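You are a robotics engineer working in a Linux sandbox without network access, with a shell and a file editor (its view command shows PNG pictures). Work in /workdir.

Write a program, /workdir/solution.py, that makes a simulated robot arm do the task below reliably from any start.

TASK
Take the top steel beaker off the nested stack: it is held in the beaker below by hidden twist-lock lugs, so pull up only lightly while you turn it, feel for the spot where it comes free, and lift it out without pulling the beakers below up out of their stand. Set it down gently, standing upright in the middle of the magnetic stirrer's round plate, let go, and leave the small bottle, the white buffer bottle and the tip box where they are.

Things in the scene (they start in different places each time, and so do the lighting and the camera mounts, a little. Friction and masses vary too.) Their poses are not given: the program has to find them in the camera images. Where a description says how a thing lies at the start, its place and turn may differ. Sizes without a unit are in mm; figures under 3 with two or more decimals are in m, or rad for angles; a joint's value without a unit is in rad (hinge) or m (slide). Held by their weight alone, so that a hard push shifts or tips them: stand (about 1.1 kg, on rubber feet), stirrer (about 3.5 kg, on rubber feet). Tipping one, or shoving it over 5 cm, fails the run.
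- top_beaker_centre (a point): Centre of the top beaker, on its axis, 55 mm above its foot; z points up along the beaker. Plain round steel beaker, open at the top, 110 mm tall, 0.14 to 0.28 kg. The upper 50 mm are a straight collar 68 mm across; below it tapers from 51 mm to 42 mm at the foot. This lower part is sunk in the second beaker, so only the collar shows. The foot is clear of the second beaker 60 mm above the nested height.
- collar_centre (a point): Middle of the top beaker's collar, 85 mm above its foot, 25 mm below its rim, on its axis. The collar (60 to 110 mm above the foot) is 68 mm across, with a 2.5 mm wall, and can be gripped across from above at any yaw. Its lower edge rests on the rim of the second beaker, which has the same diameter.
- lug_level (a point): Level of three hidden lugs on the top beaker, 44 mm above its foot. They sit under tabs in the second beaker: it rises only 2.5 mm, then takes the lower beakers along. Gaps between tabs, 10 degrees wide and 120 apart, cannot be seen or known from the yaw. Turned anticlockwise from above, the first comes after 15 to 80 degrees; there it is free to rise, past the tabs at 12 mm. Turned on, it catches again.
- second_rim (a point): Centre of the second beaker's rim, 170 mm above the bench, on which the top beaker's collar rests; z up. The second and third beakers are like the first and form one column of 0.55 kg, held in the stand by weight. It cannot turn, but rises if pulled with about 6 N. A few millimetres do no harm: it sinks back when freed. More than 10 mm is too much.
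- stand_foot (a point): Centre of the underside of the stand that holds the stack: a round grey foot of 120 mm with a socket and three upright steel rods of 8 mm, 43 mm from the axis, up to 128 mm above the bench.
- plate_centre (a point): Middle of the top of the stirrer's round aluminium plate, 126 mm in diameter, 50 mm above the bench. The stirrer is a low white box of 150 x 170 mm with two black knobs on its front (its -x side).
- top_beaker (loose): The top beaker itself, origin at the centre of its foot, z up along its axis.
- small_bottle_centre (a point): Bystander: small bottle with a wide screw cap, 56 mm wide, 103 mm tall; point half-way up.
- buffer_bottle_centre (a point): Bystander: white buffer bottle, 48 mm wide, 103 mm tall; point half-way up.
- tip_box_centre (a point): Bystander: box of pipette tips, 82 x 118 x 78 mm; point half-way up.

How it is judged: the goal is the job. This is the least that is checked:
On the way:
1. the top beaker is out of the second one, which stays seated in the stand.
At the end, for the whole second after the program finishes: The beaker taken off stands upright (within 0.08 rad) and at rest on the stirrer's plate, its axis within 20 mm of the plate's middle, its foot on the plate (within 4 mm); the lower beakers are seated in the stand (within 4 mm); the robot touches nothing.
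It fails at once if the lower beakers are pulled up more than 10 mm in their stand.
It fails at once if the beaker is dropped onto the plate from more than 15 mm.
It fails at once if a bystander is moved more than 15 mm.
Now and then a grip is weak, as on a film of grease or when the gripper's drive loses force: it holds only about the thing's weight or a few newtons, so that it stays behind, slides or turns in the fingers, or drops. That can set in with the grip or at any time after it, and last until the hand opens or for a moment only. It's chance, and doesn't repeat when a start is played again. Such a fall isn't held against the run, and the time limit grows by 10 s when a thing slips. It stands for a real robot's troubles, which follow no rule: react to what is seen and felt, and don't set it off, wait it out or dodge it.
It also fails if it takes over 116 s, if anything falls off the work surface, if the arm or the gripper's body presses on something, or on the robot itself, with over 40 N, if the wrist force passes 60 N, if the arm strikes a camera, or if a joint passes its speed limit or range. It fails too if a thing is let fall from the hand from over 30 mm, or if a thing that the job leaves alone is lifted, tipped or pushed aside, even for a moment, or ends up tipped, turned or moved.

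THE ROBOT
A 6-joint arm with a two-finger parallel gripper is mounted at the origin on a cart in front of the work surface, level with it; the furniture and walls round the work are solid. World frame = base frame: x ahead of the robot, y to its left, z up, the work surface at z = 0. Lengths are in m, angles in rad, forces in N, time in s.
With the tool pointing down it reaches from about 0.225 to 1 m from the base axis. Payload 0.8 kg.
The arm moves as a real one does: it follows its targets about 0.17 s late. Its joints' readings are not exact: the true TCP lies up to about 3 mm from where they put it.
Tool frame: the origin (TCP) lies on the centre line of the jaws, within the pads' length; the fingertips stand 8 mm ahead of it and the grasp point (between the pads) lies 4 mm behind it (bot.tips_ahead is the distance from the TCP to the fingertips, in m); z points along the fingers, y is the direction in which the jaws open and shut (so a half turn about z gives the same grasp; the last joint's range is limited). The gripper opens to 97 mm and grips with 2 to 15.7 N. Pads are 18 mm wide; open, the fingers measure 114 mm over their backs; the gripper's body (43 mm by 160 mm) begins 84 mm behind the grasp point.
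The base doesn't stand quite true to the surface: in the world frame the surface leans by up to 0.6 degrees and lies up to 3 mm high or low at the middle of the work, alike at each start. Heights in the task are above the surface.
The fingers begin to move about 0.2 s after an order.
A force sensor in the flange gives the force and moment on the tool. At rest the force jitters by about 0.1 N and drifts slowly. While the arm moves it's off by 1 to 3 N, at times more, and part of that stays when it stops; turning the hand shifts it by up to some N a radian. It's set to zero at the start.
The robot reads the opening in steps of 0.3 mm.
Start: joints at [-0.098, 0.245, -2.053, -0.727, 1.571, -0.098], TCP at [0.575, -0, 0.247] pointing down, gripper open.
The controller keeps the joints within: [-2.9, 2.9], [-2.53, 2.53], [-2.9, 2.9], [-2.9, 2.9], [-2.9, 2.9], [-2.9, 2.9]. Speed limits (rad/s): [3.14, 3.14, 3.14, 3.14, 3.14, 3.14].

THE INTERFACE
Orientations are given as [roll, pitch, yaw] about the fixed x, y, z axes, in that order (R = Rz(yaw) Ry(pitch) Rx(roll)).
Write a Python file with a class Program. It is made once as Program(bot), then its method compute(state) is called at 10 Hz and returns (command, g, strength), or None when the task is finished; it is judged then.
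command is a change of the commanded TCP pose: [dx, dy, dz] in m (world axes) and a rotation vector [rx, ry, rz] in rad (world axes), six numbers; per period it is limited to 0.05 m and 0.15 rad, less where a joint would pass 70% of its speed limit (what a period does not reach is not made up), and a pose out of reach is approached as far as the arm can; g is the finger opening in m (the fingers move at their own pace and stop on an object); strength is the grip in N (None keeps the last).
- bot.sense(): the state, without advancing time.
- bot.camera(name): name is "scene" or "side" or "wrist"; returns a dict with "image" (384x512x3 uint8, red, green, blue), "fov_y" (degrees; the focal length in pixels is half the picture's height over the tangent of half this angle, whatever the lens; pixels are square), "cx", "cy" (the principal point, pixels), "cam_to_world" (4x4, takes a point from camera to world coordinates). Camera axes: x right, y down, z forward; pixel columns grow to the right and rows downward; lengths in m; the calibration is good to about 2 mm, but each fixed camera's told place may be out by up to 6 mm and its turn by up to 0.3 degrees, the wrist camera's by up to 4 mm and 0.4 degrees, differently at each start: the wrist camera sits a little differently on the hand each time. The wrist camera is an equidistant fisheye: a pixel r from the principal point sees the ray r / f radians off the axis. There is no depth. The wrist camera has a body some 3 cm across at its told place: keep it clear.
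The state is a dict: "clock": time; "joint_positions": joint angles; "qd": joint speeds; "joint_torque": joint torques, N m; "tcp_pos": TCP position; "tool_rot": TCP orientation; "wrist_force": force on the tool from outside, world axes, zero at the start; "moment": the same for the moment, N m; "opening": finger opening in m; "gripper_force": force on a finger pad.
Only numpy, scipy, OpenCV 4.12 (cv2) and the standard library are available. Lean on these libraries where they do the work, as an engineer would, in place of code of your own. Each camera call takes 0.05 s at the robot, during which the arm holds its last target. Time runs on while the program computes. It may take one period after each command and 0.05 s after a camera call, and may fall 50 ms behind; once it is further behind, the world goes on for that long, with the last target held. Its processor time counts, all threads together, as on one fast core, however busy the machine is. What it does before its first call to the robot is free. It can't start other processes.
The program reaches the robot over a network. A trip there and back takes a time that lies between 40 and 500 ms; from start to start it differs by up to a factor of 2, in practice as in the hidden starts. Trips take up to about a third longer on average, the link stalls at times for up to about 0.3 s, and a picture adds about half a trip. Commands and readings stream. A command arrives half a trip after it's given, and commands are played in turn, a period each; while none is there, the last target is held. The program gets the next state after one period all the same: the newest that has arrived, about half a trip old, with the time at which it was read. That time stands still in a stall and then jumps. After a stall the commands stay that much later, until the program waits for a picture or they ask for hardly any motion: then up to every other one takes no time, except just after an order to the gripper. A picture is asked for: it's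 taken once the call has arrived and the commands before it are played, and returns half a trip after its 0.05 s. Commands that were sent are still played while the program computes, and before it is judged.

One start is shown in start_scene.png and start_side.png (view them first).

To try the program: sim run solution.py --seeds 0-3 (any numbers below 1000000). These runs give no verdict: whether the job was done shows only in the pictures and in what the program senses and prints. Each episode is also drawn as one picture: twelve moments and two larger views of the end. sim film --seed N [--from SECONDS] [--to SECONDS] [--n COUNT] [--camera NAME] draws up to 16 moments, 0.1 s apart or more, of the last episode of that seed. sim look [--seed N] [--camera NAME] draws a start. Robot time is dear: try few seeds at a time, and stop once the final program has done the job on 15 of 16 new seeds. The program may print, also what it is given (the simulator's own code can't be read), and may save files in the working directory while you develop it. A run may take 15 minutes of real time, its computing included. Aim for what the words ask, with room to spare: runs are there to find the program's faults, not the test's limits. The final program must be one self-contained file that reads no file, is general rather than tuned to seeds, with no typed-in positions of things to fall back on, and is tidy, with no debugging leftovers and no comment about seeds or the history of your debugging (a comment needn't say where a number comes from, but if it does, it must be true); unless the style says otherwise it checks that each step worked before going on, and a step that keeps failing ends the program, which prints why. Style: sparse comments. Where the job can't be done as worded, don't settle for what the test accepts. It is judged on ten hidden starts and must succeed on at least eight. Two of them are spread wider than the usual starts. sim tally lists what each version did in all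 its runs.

View /workdir/start_scene.png

View /workdir/start_side.png

```bash
cd /workdir; ls -la; sim --help; sim run --help; sim look --help; sim film --help; nproc; python3 -c "import numpy,scipy,cv2;print(numpy.__version__,scipy.__version__,cv2.__version__)"
```

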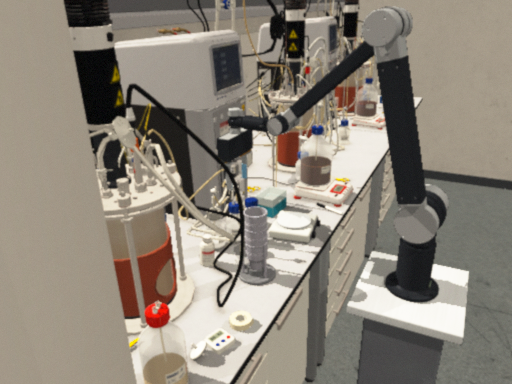

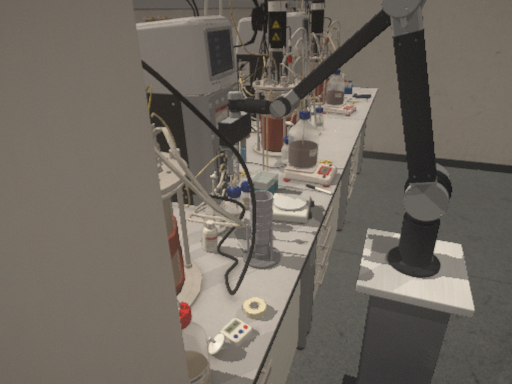

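```text
total 608
drwxr-xr-x  3 agent agent   4096 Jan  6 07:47 .
drwxr-xr-x 23 root  root    4096 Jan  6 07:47 ..
drwxr-xr-x  2 agent agent   4096 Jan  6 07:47 pics
-rw-r--r--  1 agent agent 321188 Jan  1  1970 start_scene.png
-rw-r--r--  1 agent agent 283059 Jan  1  1970 start_side.png
usage: sim [-h] {run,look,film,tally} ...

positional arguments:
  {run,look,film,tally}

options:
  -h, --help            show this help message and exit
usage: sim run [-h] [--seeds SEEDS] [--film] program

positional arguments:
  program

options:
  -h, --help     show this help message and exit
  --seeds SEEDS
  --film
usage: sim look [-h] [--seed SEED] [--camera CAMERA]

options:
  -h, --help       show this help message and exit
  --seed SEED
  --camera CAMERA
usage: sim film [-h] [--seed SEED] [--from START] [--to STOP] [--n N]
                [--camera CAMERA]

options:
  -h, --help       show this help message and exit
  --seed SEED
  --from START
  --to STOP
  --n N
  --camera CAMERA
4
2.3.5 1.16.1 4.12.0
```

```bash
cd /workdir; for s in 0 1 2 3; do for c in scene side wrist; do sim look --seed $s --camera $c; done; done; ls pics; python3 -c "import matplotlib, PIL"
```

```text
picture: /workdir/pics/look_1.png
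picture: /workdir/pics/look_2.png
picture: /workdir/pics/look_3.png
picture: /workdir/pics/look_4.png
picture: /workdir/pics/look_5.png
picture: /workdir/pics/look_6.png
picture: /workdir/pics/look_7.png
picture: /workdir/pics/look_8.png
picture: /workdir/pics/look_9.png
picture: /workdir/pics/look_10.png
picture: /workdir/pics/look_11.png
picture: /workdir/pics/look_12.png
look_1.png
look_10.png
look_11.png
look_12.png
look_2.png
look_3.png
look_4.png
look_5.png
look_6.png
look_7.png
look_8.png
look_9.png
Traceback (most recent call last):
  File "<string>", line 1, in <module>
    import matplotlib, PIL
ModuleNotFoundError: No module named 'matplotlib'
```

```bash
cd /workdir; python3 -c "
import cv2,numpy as np
r=[np.hstack([cv2.imread(f'pics/look_{3*s+c+1}.png') for c in range(3)]) for s in range(4)]
cv2.imwrite('m.png',np.vstack(r));print(r[0].shape)"
```

View /workdir/m.png

```text
(384, 1536, 3)
```

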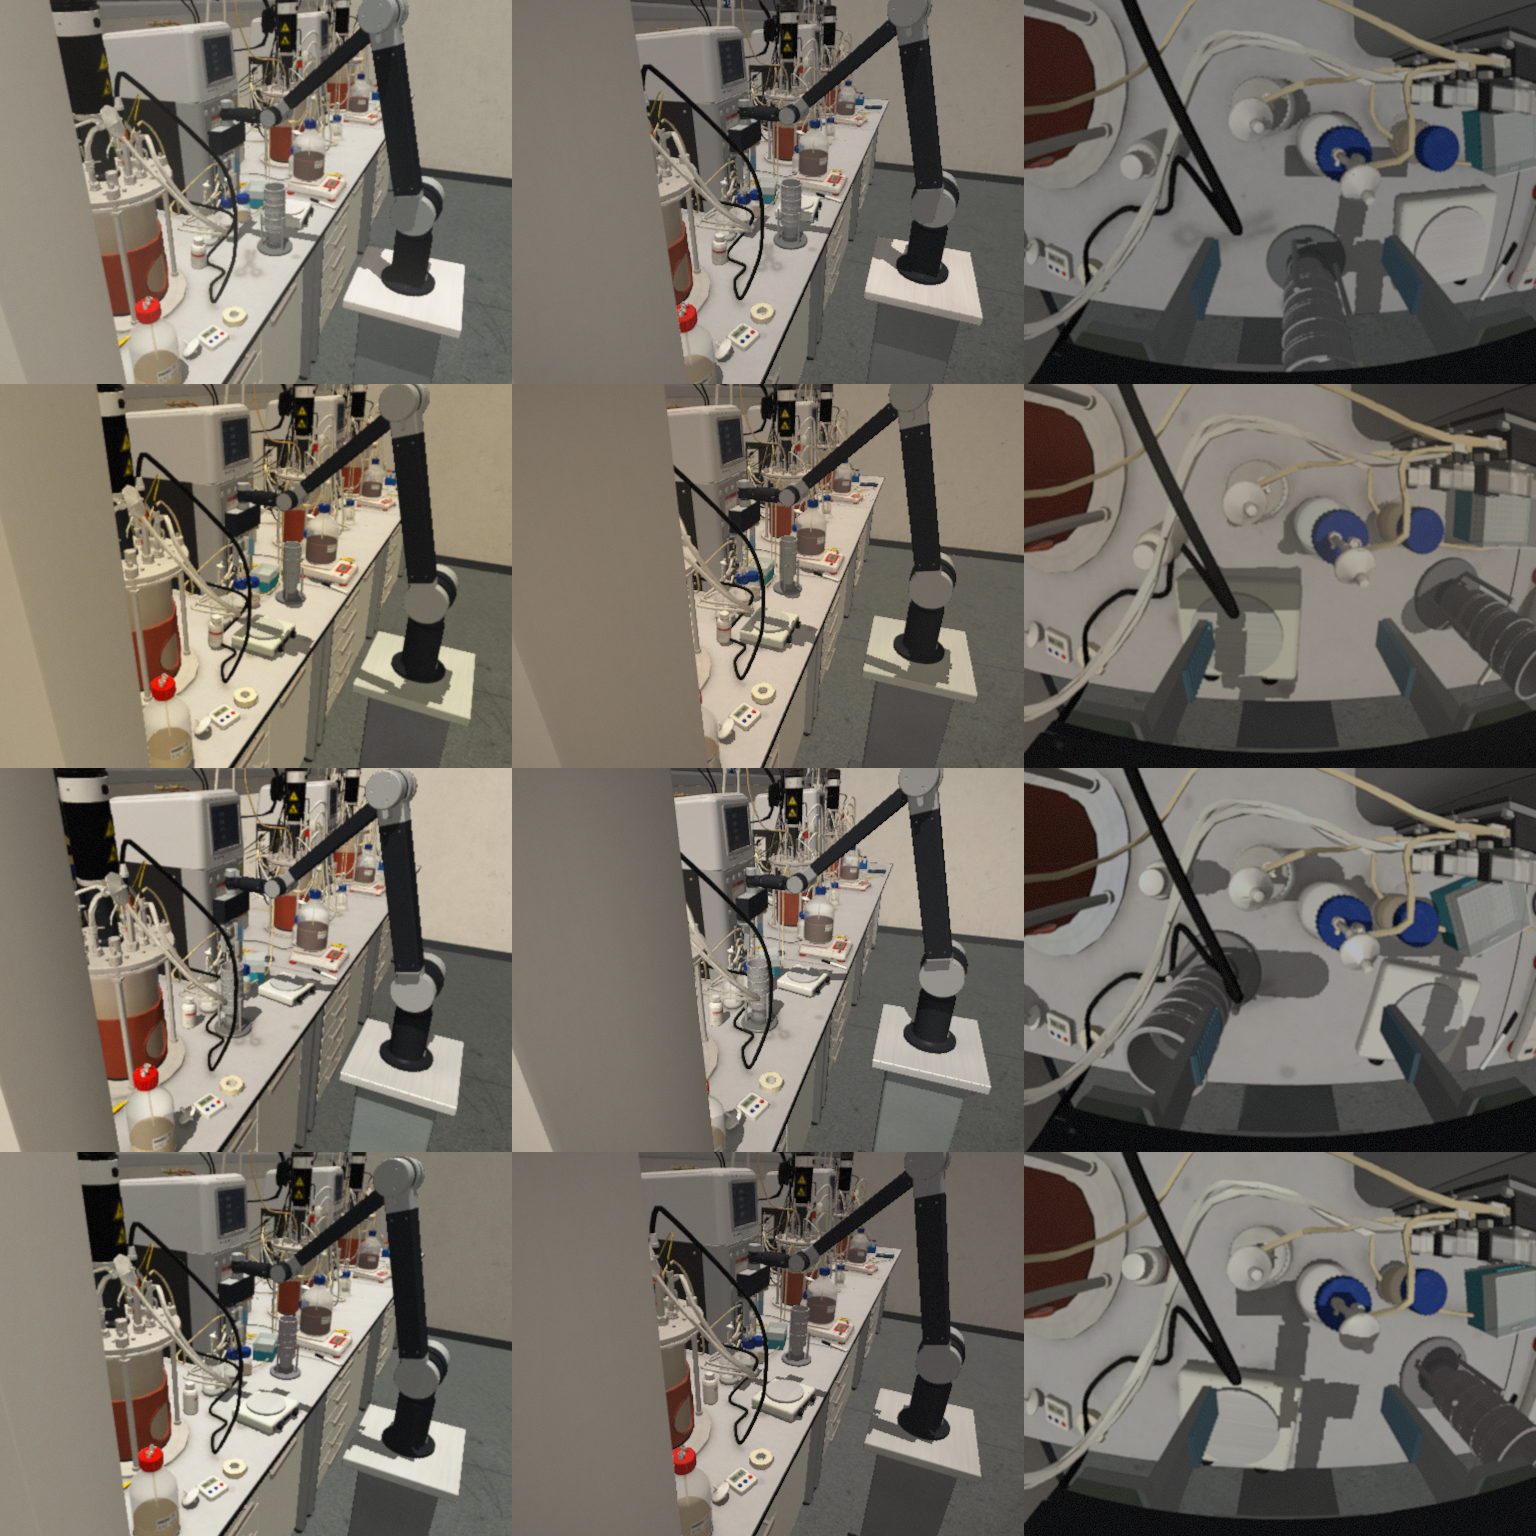

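```bash
cd /workdir; mkdir -p data; cat > ex1.py <<'E'
import numpy as np, pickle, time, os
from scipy.spatial.transform import Rotation as Rot
np.set_printoptions(precision=4,suppress=True,linewidth=200)
class Program:
    def __init__(s,bot):
        s.bot=bot; s.st=bot.sense(); print(s.st, bot.tips_ahead,[a for a in dir(bot) if a[0]!='_'])
        s.p=np.array(s.st['tcp_pos']); s.g=s.run(); s.D=[]; s.L=[]
    def compute(s,st):
        s.st=st; s.L.append(st)
        return next(s.g,None)
    def snap(s,n):
        c=s.bot.camera(n); c['name']=n; c['st']=s.bot.sense(); s.D.append(c)
        print(n,c['st']['clock'],c['fov_y'],c['cx'],c['cy'],c['st']['tcp_pos'],c['st']['wrist_force']); print(np.array(c['cam_to_world']))
    def move(s,p,T):
        p0=s.p.copy(); n=int(T*10)
        for i in range(1,n+1):
            u=i/n; q=p0+(np.array(p)-p0)*(3*u*u-2*u**3); d=q-s.p; s.p=q
            yield (list(d)+[0,0,0],0.097,None)
        for i in range(6): yield ([0]*6,0.097,None)
    def run(s):
        for n in ('scene','side','wrist'): s.snap(n)
        yield from s.move([.56,0,.33],1.)
        s.snap('wrist')
        for p in ([.42,0,.34],[.42,.1,.34],[.42,-.14,.34]):
            yield from s.move(p,1.5)
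            s.snap('wrist')
        s.snap('scene');s.snap('side')
        pickle.dump((s.D,s.L),open('/workdir/data/e1_%d.pk'%(time.time()*1000),'wb'))
E
time sim run ex1.py --seeds 0-3 | head -120; ls data
```

```text
seed 0: ran (14.57 s)
  peaks (forces smoothed over 0.04 s; joint_speed as a share of its limit): {'wrist_N': 0.45, 'joint_speed': 0.18}
  printed:
    {'clock': 0.0, 'joint_positions': array([-0.0984,  0.2458, -2.0532, -0.7262,  1.5708, -0.0984]), 'qd': array([ 0.0004, -0.0003, -0.0005, -0.0011, -0.0005,  0.0003]), 'joint_torque': array([  0.0673, -18.6198,   7.9648,  -1.5072,   0.0017,   0.0066]), 'tcp_pos': array([0.5745, 0.    , 0.2457]), 'tool_rot': array([-3.1414,  0.0021,  0.    ]), 'wrist_force': array([0., 0., 0.]), 'moment': array([-0.    , -0.0004,  0.0003]), 'gripper_force': 0.0, 'opening': 0.096664} 0.008 ['MotionError', 'camera', 'sense', 'tips_ahead']
    scene 0.3833 48.35254198918506 252.12865440518203 197.89297006063418 [0.5745 0.     0.2457] [ 0.0898 -0.1646 -0.1151]
    [[-0.9028 -0.1564  0.4006 -0.0628]
     [-0.4292  0.3887 -0.8153  1.1216]
     [-0.0282 -0.908  -0.4181  0.7517]
     [ 0.      0.      0.      1.    ]]
    side 0.9667 55.379336480964085 252.83209801283627 190.85830513462057 [0.5745 0.     0.2457] [-0.0691 -0.3616  0.1539]
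    [[-0.9294 -0.1363  0.343   0.0919]
     [-0.3686  0.3911 -0.8433  1.0352]
     [-0.0192 -0.9102 -0.4138  0.6866]
     [ 0.      0.      0.      1.    ]]
    wrist 1.5 65.70646984690485 258.0087505211395 191.16895410553911 [0.5745 0.     0.2457] [-0.1821 -0.0361 -0.0342]
    [[-0.0006 -0.9547 -0.2977  0.6555]
     [-1.      0.0008 -0.0006  0.0102]
     [ 0.0008  0.2977 -0.9547  0.3909]
     [ 0.      0.      0.      1.    ]]
    wrist 3.7167 65.70646984690485 258.0087505211395 191.16895410553911 [ 0.5605 -0.0001  0.3307] [-0.1399  0.4263 -0.7193]
    [[-0.0007 -0.9552 -0.296   0.6412]
     [-1.      0.001  -0.0008  0.0101]
     [ 0.001   0.296  -0.9552  0.476 ]
     [ 0.      0.      0.      1.    ]]
    wrist 6.5 65.70646984690485 258.0087505211395 191.16895410553911 [ 0.4205 -0.      0.3408] [ 0.5007  0.5652 -0.3001]
    [[-0.0006 -0.9552 -0.2959  0.5013]
     [-1.      0.0009 -0.0008  0.0102]
     [ 0.001   0.2959 -0.9552  0.4861]
     [ 0.      0.      0.      1.    ]]
    wrist 9.2167 65.70646984690485 258.0087505211395 191.16895410553911 [0.4205 0.0999 0.3408] [-0.3039 -0.4899 -0.0424]
    [[-0.0008 -0.9553 -0.2957  0.5012]
     [-1.      0.0011 -0.0007  0.1101]
     [ 0.001   0.2957 -0.9553  0.4862]
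     [ 0.      0.      0.      1.    ]]
    wrist 11.95 65.70646984690485 258.0087505211395 191.16895410553911 [ 0.4205 -0.14    0.3408] [ 0.0083  0.4446 -0.7119]
    [[-0.0003 -0.9553 -0.2957  0.5012]
     [-1.      0.0006 -0.0009 -0.1296]
     [ 0.001   0.2957 -0.9553  0.4862]
     [ 0.      0.      0.      1.    ]]
    scene 12.5083 48.35254198918506 252.12865440518203 197.89297006063418 [ 0.4205 -0.14    0.3408] [-0.0279  0.7866 -0.5019]
    [[-0.9028 -0.1564  0.4006 -0.0628]
     [-0.4292  0.3887 -0.8153  1.1216]
     [-0.0282 -0.908  -0.4181  0.7517]
     [ 0.      0.      0.      1.    ]]
    side 13.1 55.379336480964085 252.83209801283627 190.85830513462057 [ 0.4205 -0.14    0.3408] [-0.0808  0.5948 -0.7438]
    [[-0.9294 -0.1363  0.343   0.0919]
     [-0.3686  0.3911 -0.8433  1.0352]
     [-0.0192 -0.9102 -0.4138  0.6866]
     [ 0.      0.      0.      1.    ]]
seed 1: ran (14.1 s)
  peaks (forces smoothed over 0.04 s; joint_speed as a share of its limit): {'wrist_N': 0.46, 'joint_speed': 0.18}
  printed:
    {'clock': 0.0, 'joint_positions': array([-0.0984,  0.2458, -2.0532, -0.7262,  1.5708, -0.0984]), 'qd': array([-0.0003,  0.0002, -0.0004, -0.0007,  0.0012,  0.0011]), 'joint_torque': array([  0.0709, -18.6416,   7.9731,  -1.5047,   0.0201,   0.0155]), 'tcp_pos': array([0.5745, 0.    , 0.2457]), 'tool_rot': array([-3.1414,  0.0021, -0.    ]), 'wrist_force': array([0., 0., 0.]), 'moment': array([0.005 , 0.0033, 0.0019]), 'gripper_force': 0.0, 'opening': 0.096664} 0.008 ['MotionError', 'camera', 'sense', 'tips_ahead']
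    scene 0.35 48.35254198918506 252.12865440518203 197.89297006063418 [0.5745 0.     0.2457] [-0.0915  0.2207  0.3307]
    [[-0.8882 -0.186   0.4202 -0.0467]
     [-0.4594  0.3784 -0.8036  1.14  ]
     [-0.0095 -0.9068 -0.4215  0.7545]
     [ 0.      0.      0.      1.    ]]
    side 0.775 55.379336480964085 252.83209801283627 190.85830513462057 [0.5745 0.     0.2457] [-0.0813  0.0049 -0.2649]
    [[-0.9357 -0.1415  0.3231  0.1093]
     [-0.3525  0.4086 -0.8419  1.0403]
     [-0.0129 -0.9017 -0.4322  0.7099]
     [ 0.      0.      0.      1.    ]]
    wrist 1.3833 65.70646984690485 258.0087505211395 191.16895410553911 [0.5745 0.     0.2457] [-0.0225  0.16   -0.0429]
    [[-0.0006 -0.9547 -0.2977  0.6555]
     [-1.      0.0008 -0.0006  0.0102]
     [ 0.0008  0.2977 -0.9547  0.3909]
     [ 0.      0.      0.      1.    ]]
    wrist 3.5083 65.70646984690485 258.0087505211395 191.16895410553911 [ 0.5605 -0.0001  0.3307] [-0.3314  0.6724 -0.3274]
    [[-0.0007 -0.9552 -0.2961  0.6412]
     [-1.      0.001  -0.0007  0.0101]
     [ 0.001   0.2961 -0.9552  0.4759]
     [ 0.      0.      0.      1.    ]]
    wrist 6.2417 65.70646984690485 258.0087505211395 191.16895410553911 [ 0.4205 -0.      0.3408] [0.0541 0.0466 0.164 ]
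    [[-0.0006 -0.9552 -0.2959  0.5013]
     [-1.      0.0009 -0.0008  0.0102]
     [ 0.001   0.2959 -0.9552  0.4861]
     [ 0.      0.      0.      1.    ]]
    wrist 8.9333 65.70646984690485 258.0087505211395 191.16895410553911 [0.4205 0.0999 0.3408] [-0.2375 -0.1814  0.0854]
    [[-0.0008 -0.9553 -0.2957  0.5012]
     [-1.      0.0011 -0.0008  0.1101]
     [ 0.001   0.2957 -0.9553  0.4862]
     [ 0.      0.      0.      1.    ]]
    wrist 11.5833 65.70646984690485 258.0087505211395 191.16895410553911 [ 0.4205 -0.14    0.3408] [ 0.7189  0.375  -0.0901]
    [[-0.0003 -0.9553 -0.2958  0.5012]
     [-1.      0.0005 -0.0009 -0.1296]
     [ 0.001   0.2958 -0.9553  0.4861]
     [ 0.      0.      0.      1.    ]]
    scene 12.1167 48.35254198918506 252.12865440518203 197.89297006063418 [ 0.4205 -0.14    0.3408] [ 0.2588  0.3118 -0.1182]
    [[-0.8882 -0.186   0.4202 -0.0467]
     [-0.4594  0.3784 -0.8036  1.14  ]
     [-0.0095 -0.9068 -0.4215  0.7545]
     [ 0.      0.      0.      1.    ]]
    side 12.6417 55.379336480964085 252.83209801283627 190.85830513462057 [ 0.4205 -0.14    0.3408] [ 0.0656  0.2624 -0.2338]
    [[-0.9357 -0.1415  0.3231  0.1093]
     [-0.3525  0.4086 -0.8419  1.0403]
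     [-0.0129 -0.9017 -0.4322  0.7099]
     [ 0.      0.      0.      1.    ]]
seed 2: ran (15.4 s)
  peaks (forces smoothed over 0.04 s; joint_speed as a share of its limit): {'wrist_N': 0.46, 'joint_speed': 0.18}
  printed:
    {'clock': 0.0, 'joint_positions': array([-0.0984,  0.2458, -2.0532, -0.7262,  1.5708, -0.0984]), 'qd': array([-0.0004, -0.0004,  0.0009, -0.0004,  0.0008, -0.0004]), 'joint_torque': array([  0.0674, -18.6563,   7.9642,  -1.5075,   0.0032,  -0.012 ]), 'tcp_pos': array([0.5745, 0.    , 0.2457]), 'tool_rot': array([-3.1414,  0.0021, -0.    ]), 'wrist_force': array([0., 0., 0.]), 'moment': array([-0.0001,  0.0007,  0.0005]), 'gripper_force': 0.0, 'opening': 0.096664} 0.008 ['MotionError', 'camera', 'sense', 'tips_ahead']
    scene 0.425 48.35254198918506 252.12865440518203 197.89297006063418 [0.5745 0.     0.2457] [-0.1468 -0.0351  0.1021]
    [[-0.8913 -0.1903  0.4116 -0.0676]
     [-0.4534  0.3792 -0.8066  1.1214]
     [-0.0026 -0.9055 -0.4243  0.7603]
     [ 0.      0.      0.      1.    ]]
    side 1.125 55.379336480964085 252.83209801283627 190.85830513462057 [0.5745 0.     0.2457] [-0.1936  0.0173 -0.1612]
    [[-0.9276 -0.1341  0.3487  0.1144]
     [-0.3725  0.4053 -0.8348  1.0352]
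     [-0.0294 -0.9043 -0.4259  0.705 ]
     [ 0.      0.      0.      1.    ]]
    wrist 1.775 65.70646984690485 258.0087505211395 191.16895410553911 [0.5745 0.     0.2457] [-0.1692 -0.3098  0.5044]
    [[-0.0006 -0.9547 -0.2977  0.6555]
     [-1.      0.0008 -0.0006  0.0102]
     [ 0.0008  0.2977 -0.9547  0.3909]
     [ 0.      0.      0.      1.    ]]
    wrist 4.1167 65.70646984690485 258.0087505211395 191.16895410553911 [ 0.5605 -0.0001  0.3307] [ 0.285  -0.5063  0.1311]
    [[-0.0007 -0.9552 -0.2961  0.6412]
     [-1.      0.001  -0.0007  0.0101]
e1_1799221772290.pk
e1_1799221772642.pk
e1_1799221774672.pk
e1_1799221774732.pk

real	0m29.069s
user	0m0.021s
sys	0m0.011s
```

```bash
cd /workdir; python3 -c "
import cv2,numpy as np,pickle,glob
r=[]
for f in sorted(glob.glob('data/e1_*')):
    D,L=pickle.load(open(f,'rb'))
    r.append(np.hstack([D[i]['image'][:,:,::-1] for i in (3,4,5,6)]))
cv2.imwrite('m.png',np.vstack(r))
np.set_printoptions(precision=4,suppress=True,linewidth=200)
for s in L[:45]: print(s['clock'],s['tcp_pos'],s['wrist_force'],s['moment'])
"
```

View /workdir/m.png

```text
0.0 [0.5745 0.     0.2457] [0. 0. 0.] [-0.0001  0.0007  0.0005]
1.875 [0.5745 0.     0.2457] [ 0.0049 -0.2531 -0.0487] [-0.0039  0.0069 -0.0034]
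1.9083 [0.5745 0.     0.2457] [-0.278   0.1979  0.0286] [ 0.0043 -0.0001 -0.0018]
2.0 [0.5745 0.     0.2457] [ 0.0918 -0.0218 -0.3645] [0.0002 0.0034 0.0036]
2.1917 [0.5745 0.     0.2457] [ 0.1062 -0.0898  0.2457] [-0.0001 -0.0002 -0.001 ]
2.2833 [0.5745 0.     0.2457] [ 0.0992 -0.2402  0.2189] [-0.0023 -0.0012 -0.0041]
2.3917 [0.5745 0.     0.2457] [ 0.197   0.0252 -0.1151] [ 0.0008 -0.0083  0.0042]
2.4917 [0.5734 0.0001 0.2467] [ 0.015   0.0728 -0.6833] [ 0.0101 -0.0113  0.0011]
2.6 [0.5714 0.0003 0.2517] [ 0.2268 -0.442  -0.2852] [-0.0007  0.002   0.0024]
2.6417 [0.5712 0.0004 0.2553] [ 0.2013 -0.7228 -0.9093] [0.0044 0.0043 0.007 ]
2.725 [0.5707 0.0004 0.2641] [ 1.2377  0.5482 -1.0588] [0.0024 0.0069 0.0102]
2.875 [0.5686 0.0006 0.2823] [-0.3924  0.1454 -0.9277] [0.012  0.0092 0.0009]
2.9667 [0.5668 0.0008 0.2937] [ 0.0966 -0.7622  0.2412] [ 0.0107  0.0024 -0.0013]
3.0667 [0.5648 0.001  0.3056] [-0.2535 -0.0833 -0.2213] [ 0.0066 -0.0028  0.0018]
3.175 [0.5631 0.0012 0.3168] [ 0.2778 -0.6835  0.0817] [0.0055 0.0058 0.0013]
3.225 [0.5624 0.0012 0.3211] [ 0.1972 -0.95   -0.1224] [0.0019 0.0031 0.0093]
3.3167 [0.5615 0.001  0.3267] [ 0.2579 -0.7471  0.4321] [0.0015 0.0086 0.0088]
4.2167 [ 0.5605 -0.0001  0.3308] [ 0.6899 -0.1322 -0.0382] [-0.0037  0.0032  0.0094]
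4.3167 [ 0.5605 -0.0001  0.3308] [ 0.1853 -0.0838  0.3918] [-0.0007  0.0049  0.0028]
4.4167 [ 0.5605 -0.0001  0.3308] [ 0.7855 -0.5224  0.6247] [0.0019 0.0076 0.0085]
4.5167 [ 0.5605 -0.0001  0.3308] [ 0.4848 -0.6002  0.1848] [-0.0017  0.0041  0.0039]
4.6167 [ 0.5605 -0.0001  0.3308] [ 0.6996 -0.4349  0.3082] [0.0013 0.0065 0.0052]
4.725 [ 0.5604 -0.0001  0.3314] [ 0.9044 -0.5001  0.2125] [-0.0024  0.0009  0.0173]
4.7333 [ 0.5604 -0.0001  0.3316] [ 1.0616 -0.2644  0.5856] [-0.0044  0.0012  0.0063]
4.875 [ 0.5581 -0.0002  0.335 ] [ 1.3695 -0.72    0.351 ] [-0.0009 -0.0146  0.0108]
4.975 [ 0.5514 -0.0003  0.3344] [-0.1186 -0.5326 -0.9366] [ 0.0019 -0.0025  0.0036]
5.125 [ 0.5383 -0.0002  0.3334] [ 0.6342 -1.134  -0.5449] [ 0.0113 -0.0036  0.0058]
5.1583 [ 0.5348 -0.0002  0.3335] [-0.0444 -0.6098  0.1743] [-0.0027 -0.0042  0.0085]
5.2583 [ 0.5238 -0.0002  0.3341] [ 1.037  -0.0611  0.2276] [ 0.007  -0.0093  0.0088]
5.375 [ 0.509  -0.0001  0.3351] [-0.1663  0.9043 -0.5943] [-0.0059 -0.0017 -0.0028]
5.4917 [ 0.493  -0.0001  0.3361] [-0.2373  0.2148 -0.055 ] [-0.0075  0.0045 -0.0034]
5.6167 [ 0.4758 -0.0001  0.3373] [ 0.1561 -0.2874  0.432 ] [0.003  0.001  0.0108]
5.7167 [ 0.4627 -0.0001  0.3382] [ 0.9324 -0.8094  0.4956] [0.0018 0.0076 0.0023]
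5.8083 [ 0.4515 -0.0001  0.339 ] [ 0.349  -0.062  -0.7494] [0.0036 0.008  0.0044]
5.8833 [ 0.4433 -0.0001  0.3395] [ 0.7893 -1.3655 -0.0475] [0.0033 0.0148 0.0101]
5.9833 [ 0.4341 -0.0001  0.3402] [ 0.2272 -0.2099 -0.1279] [0.0013 0.0186 0.0034]
6.1083 [ 0.4259 -0.0001  0.3407] [ 0.178  -0.0289 -0.1144] [-0.0035  0.0144  0.0051]
6.2167 [ 0.4223 -0.0001  0.3409] [ 0.5683 -0.5449 -0.0556] [0.0022 0.0152 0.0087]
7.0167 [ 0.4205 -0.      0.3408] [ 0.6984 -0.6075  0.1315] [0.0094 0.0053 0.0089]
7.05 [ 0.4205 -0.      0.3408] [ 0.5431 -0.9034 -0.2014] [0.0024 0.0072 0.0101]
7.15 [ 0.4205 -0.      0.3408] [ 0.3317 -0.2788  0.0359] [0.0036 0.0075 0.0062]
7.3417 [ 0.4205 -0.      0.3408] [ 0.0995 -0.4768 -0.4268] [0.0097 0.0067 0.0083]
7.4417 [ 0.4205 -0.      0.3408] [ 0.4885 -0.5891 -0.0707] [0.0106 0.0036 0.01  ]
7.5333 [ 0.4205 -0.      0.3408] [ 0.7732 -0.7263  0.078 ] [0.0027 0.0047 0.0091]
7.6583 [0.4205 0.0003 0.3408] [ 0.866  -0.8169 -0.193 ] [-0.007   0.0089  0.0037]
```

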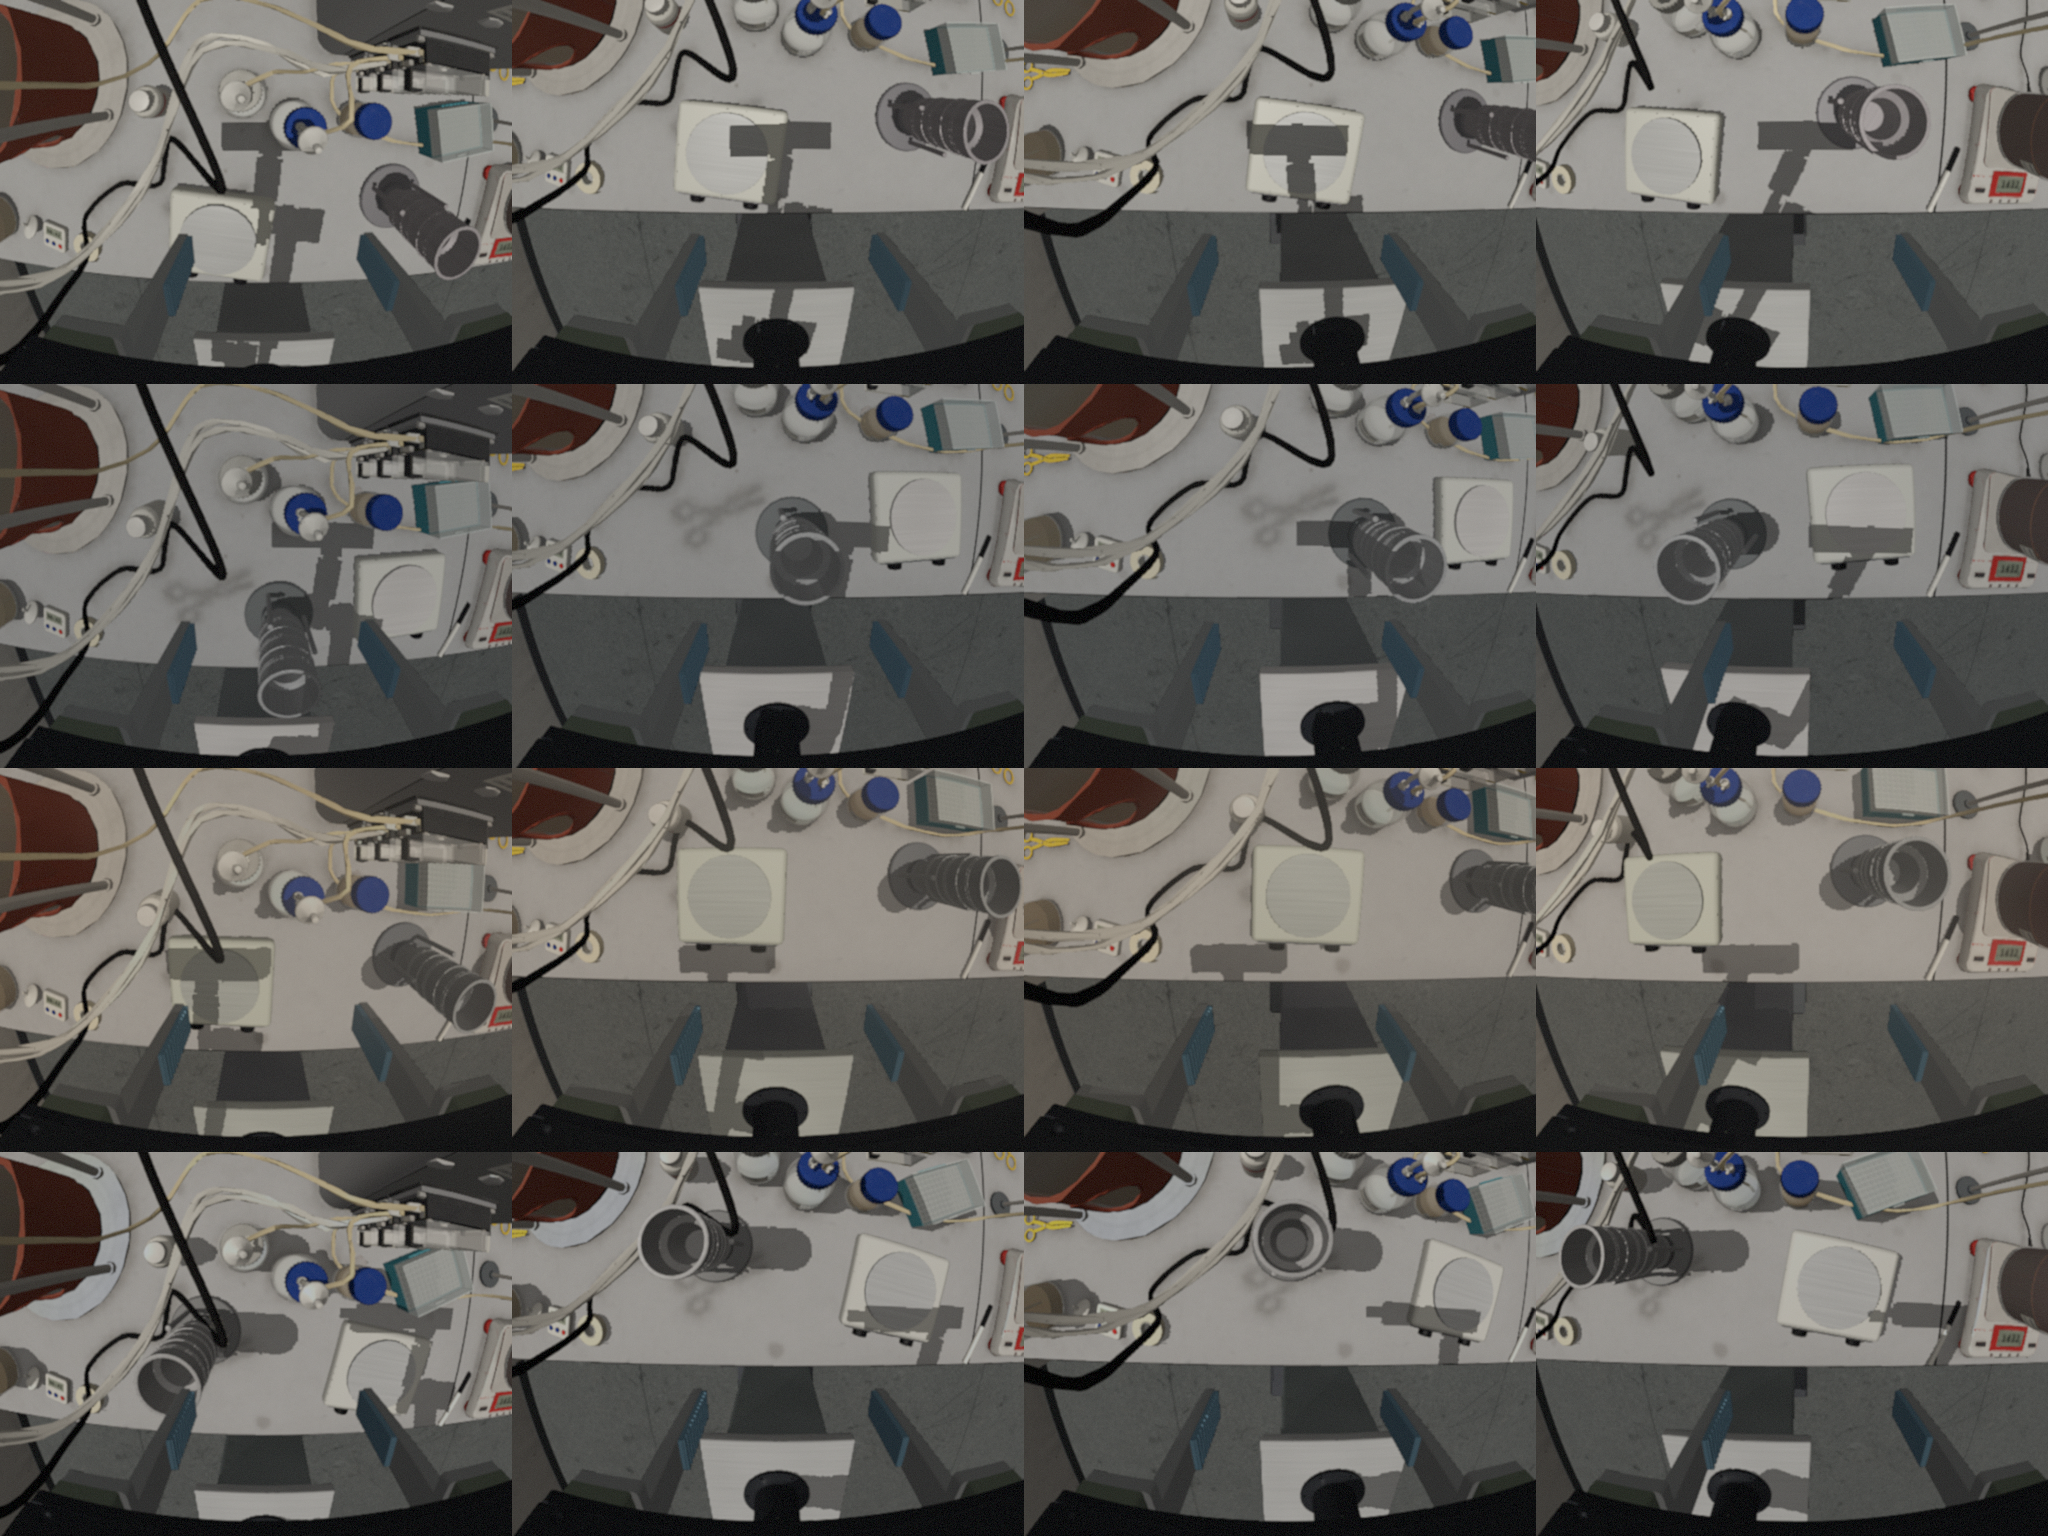

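```bash
cd /workdir; cat > vis.py <<'E'
import cv2,numpy as np,pickle,glob
def project(c,P):
    T=np.array(c['cam_to_world']); q=(P-T[:3,3])@T[:3,:3]
    f=192/np.tan(np.radians(c['fov_y'])/2); r=np.hypot(q[...,0],q[...,1])+1e-12
    k=f*np.arctan2(r,q[...,2])/r if c.get('name','wrist')=='wrist' else f/q[...,2]
    return c['cx']+k*q[...,0],c['cy']+k*q[...,1]
def ray(c,u,v):
    T=np.array(c['cam_to_world']);f=192/np.tan(np.radians(c['fov_y'])/2)
    x,y=(u-c['cx'])/f,(v-c['cy'])/f; r=np.hypot(x,y)
    d=np.array([x/r*np.sin(r),y/r*np.sin(r),np.cos(r)]) if c['name']=='wrist' else np.array([x,y,1])/np.sqrt(1+r*r)
    return T[:3,3],T[:3,:3]@d
def tri(rs):
    A=sum(np.eye(3)-np.outer(d,d) for o,d in rs);b=sum((np.eye(3)-np.outer(d,d))@o for o,d in rs)
    return np.linalg.solve(A,b)
def rect(c,z,x0=.66,x1=.26,y0=.35,y1=-.38,s=.0015):
    X,Y=np.meshgrid(np.arange(x0,x1,-s),np.arange(y0,y1,-s),indexing='ij')
    u,v=project(c,np.dstack([X,Y,X*0+z]))
    return cv2.remap(c['image'],u.astype('f'),v.astype('f'),cv2.INTER_CUBIC)
if __name__=='__main__':
    r=[]
    for f in sorted(glob.glob('data/e1_*')):
        D,L=pickle.load(open(f,'rb'))
        r.append(np.hstack([rect(D[i],z)[:,:,::-1] for i,z in ((4,.05),(6,.05),(4,.22),(6,.22))]))
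    cv2.imwrite('m.png',np.vstack(r))
    D,L=pickle.load(open(sorted(glob.glob('data/e1_*'))[0],'rb'))
    # cable traces
    c=D[0]
    cv2.imwrite('m2.png',cv2.resize(np.hstack([D[7]['image'][:,60:400],D[3]['image']])[:,:,::-1],None,fx=2,fy=2))
E
python3 vis.py
```

View /workdir/m.png

View /workdir/m2.png

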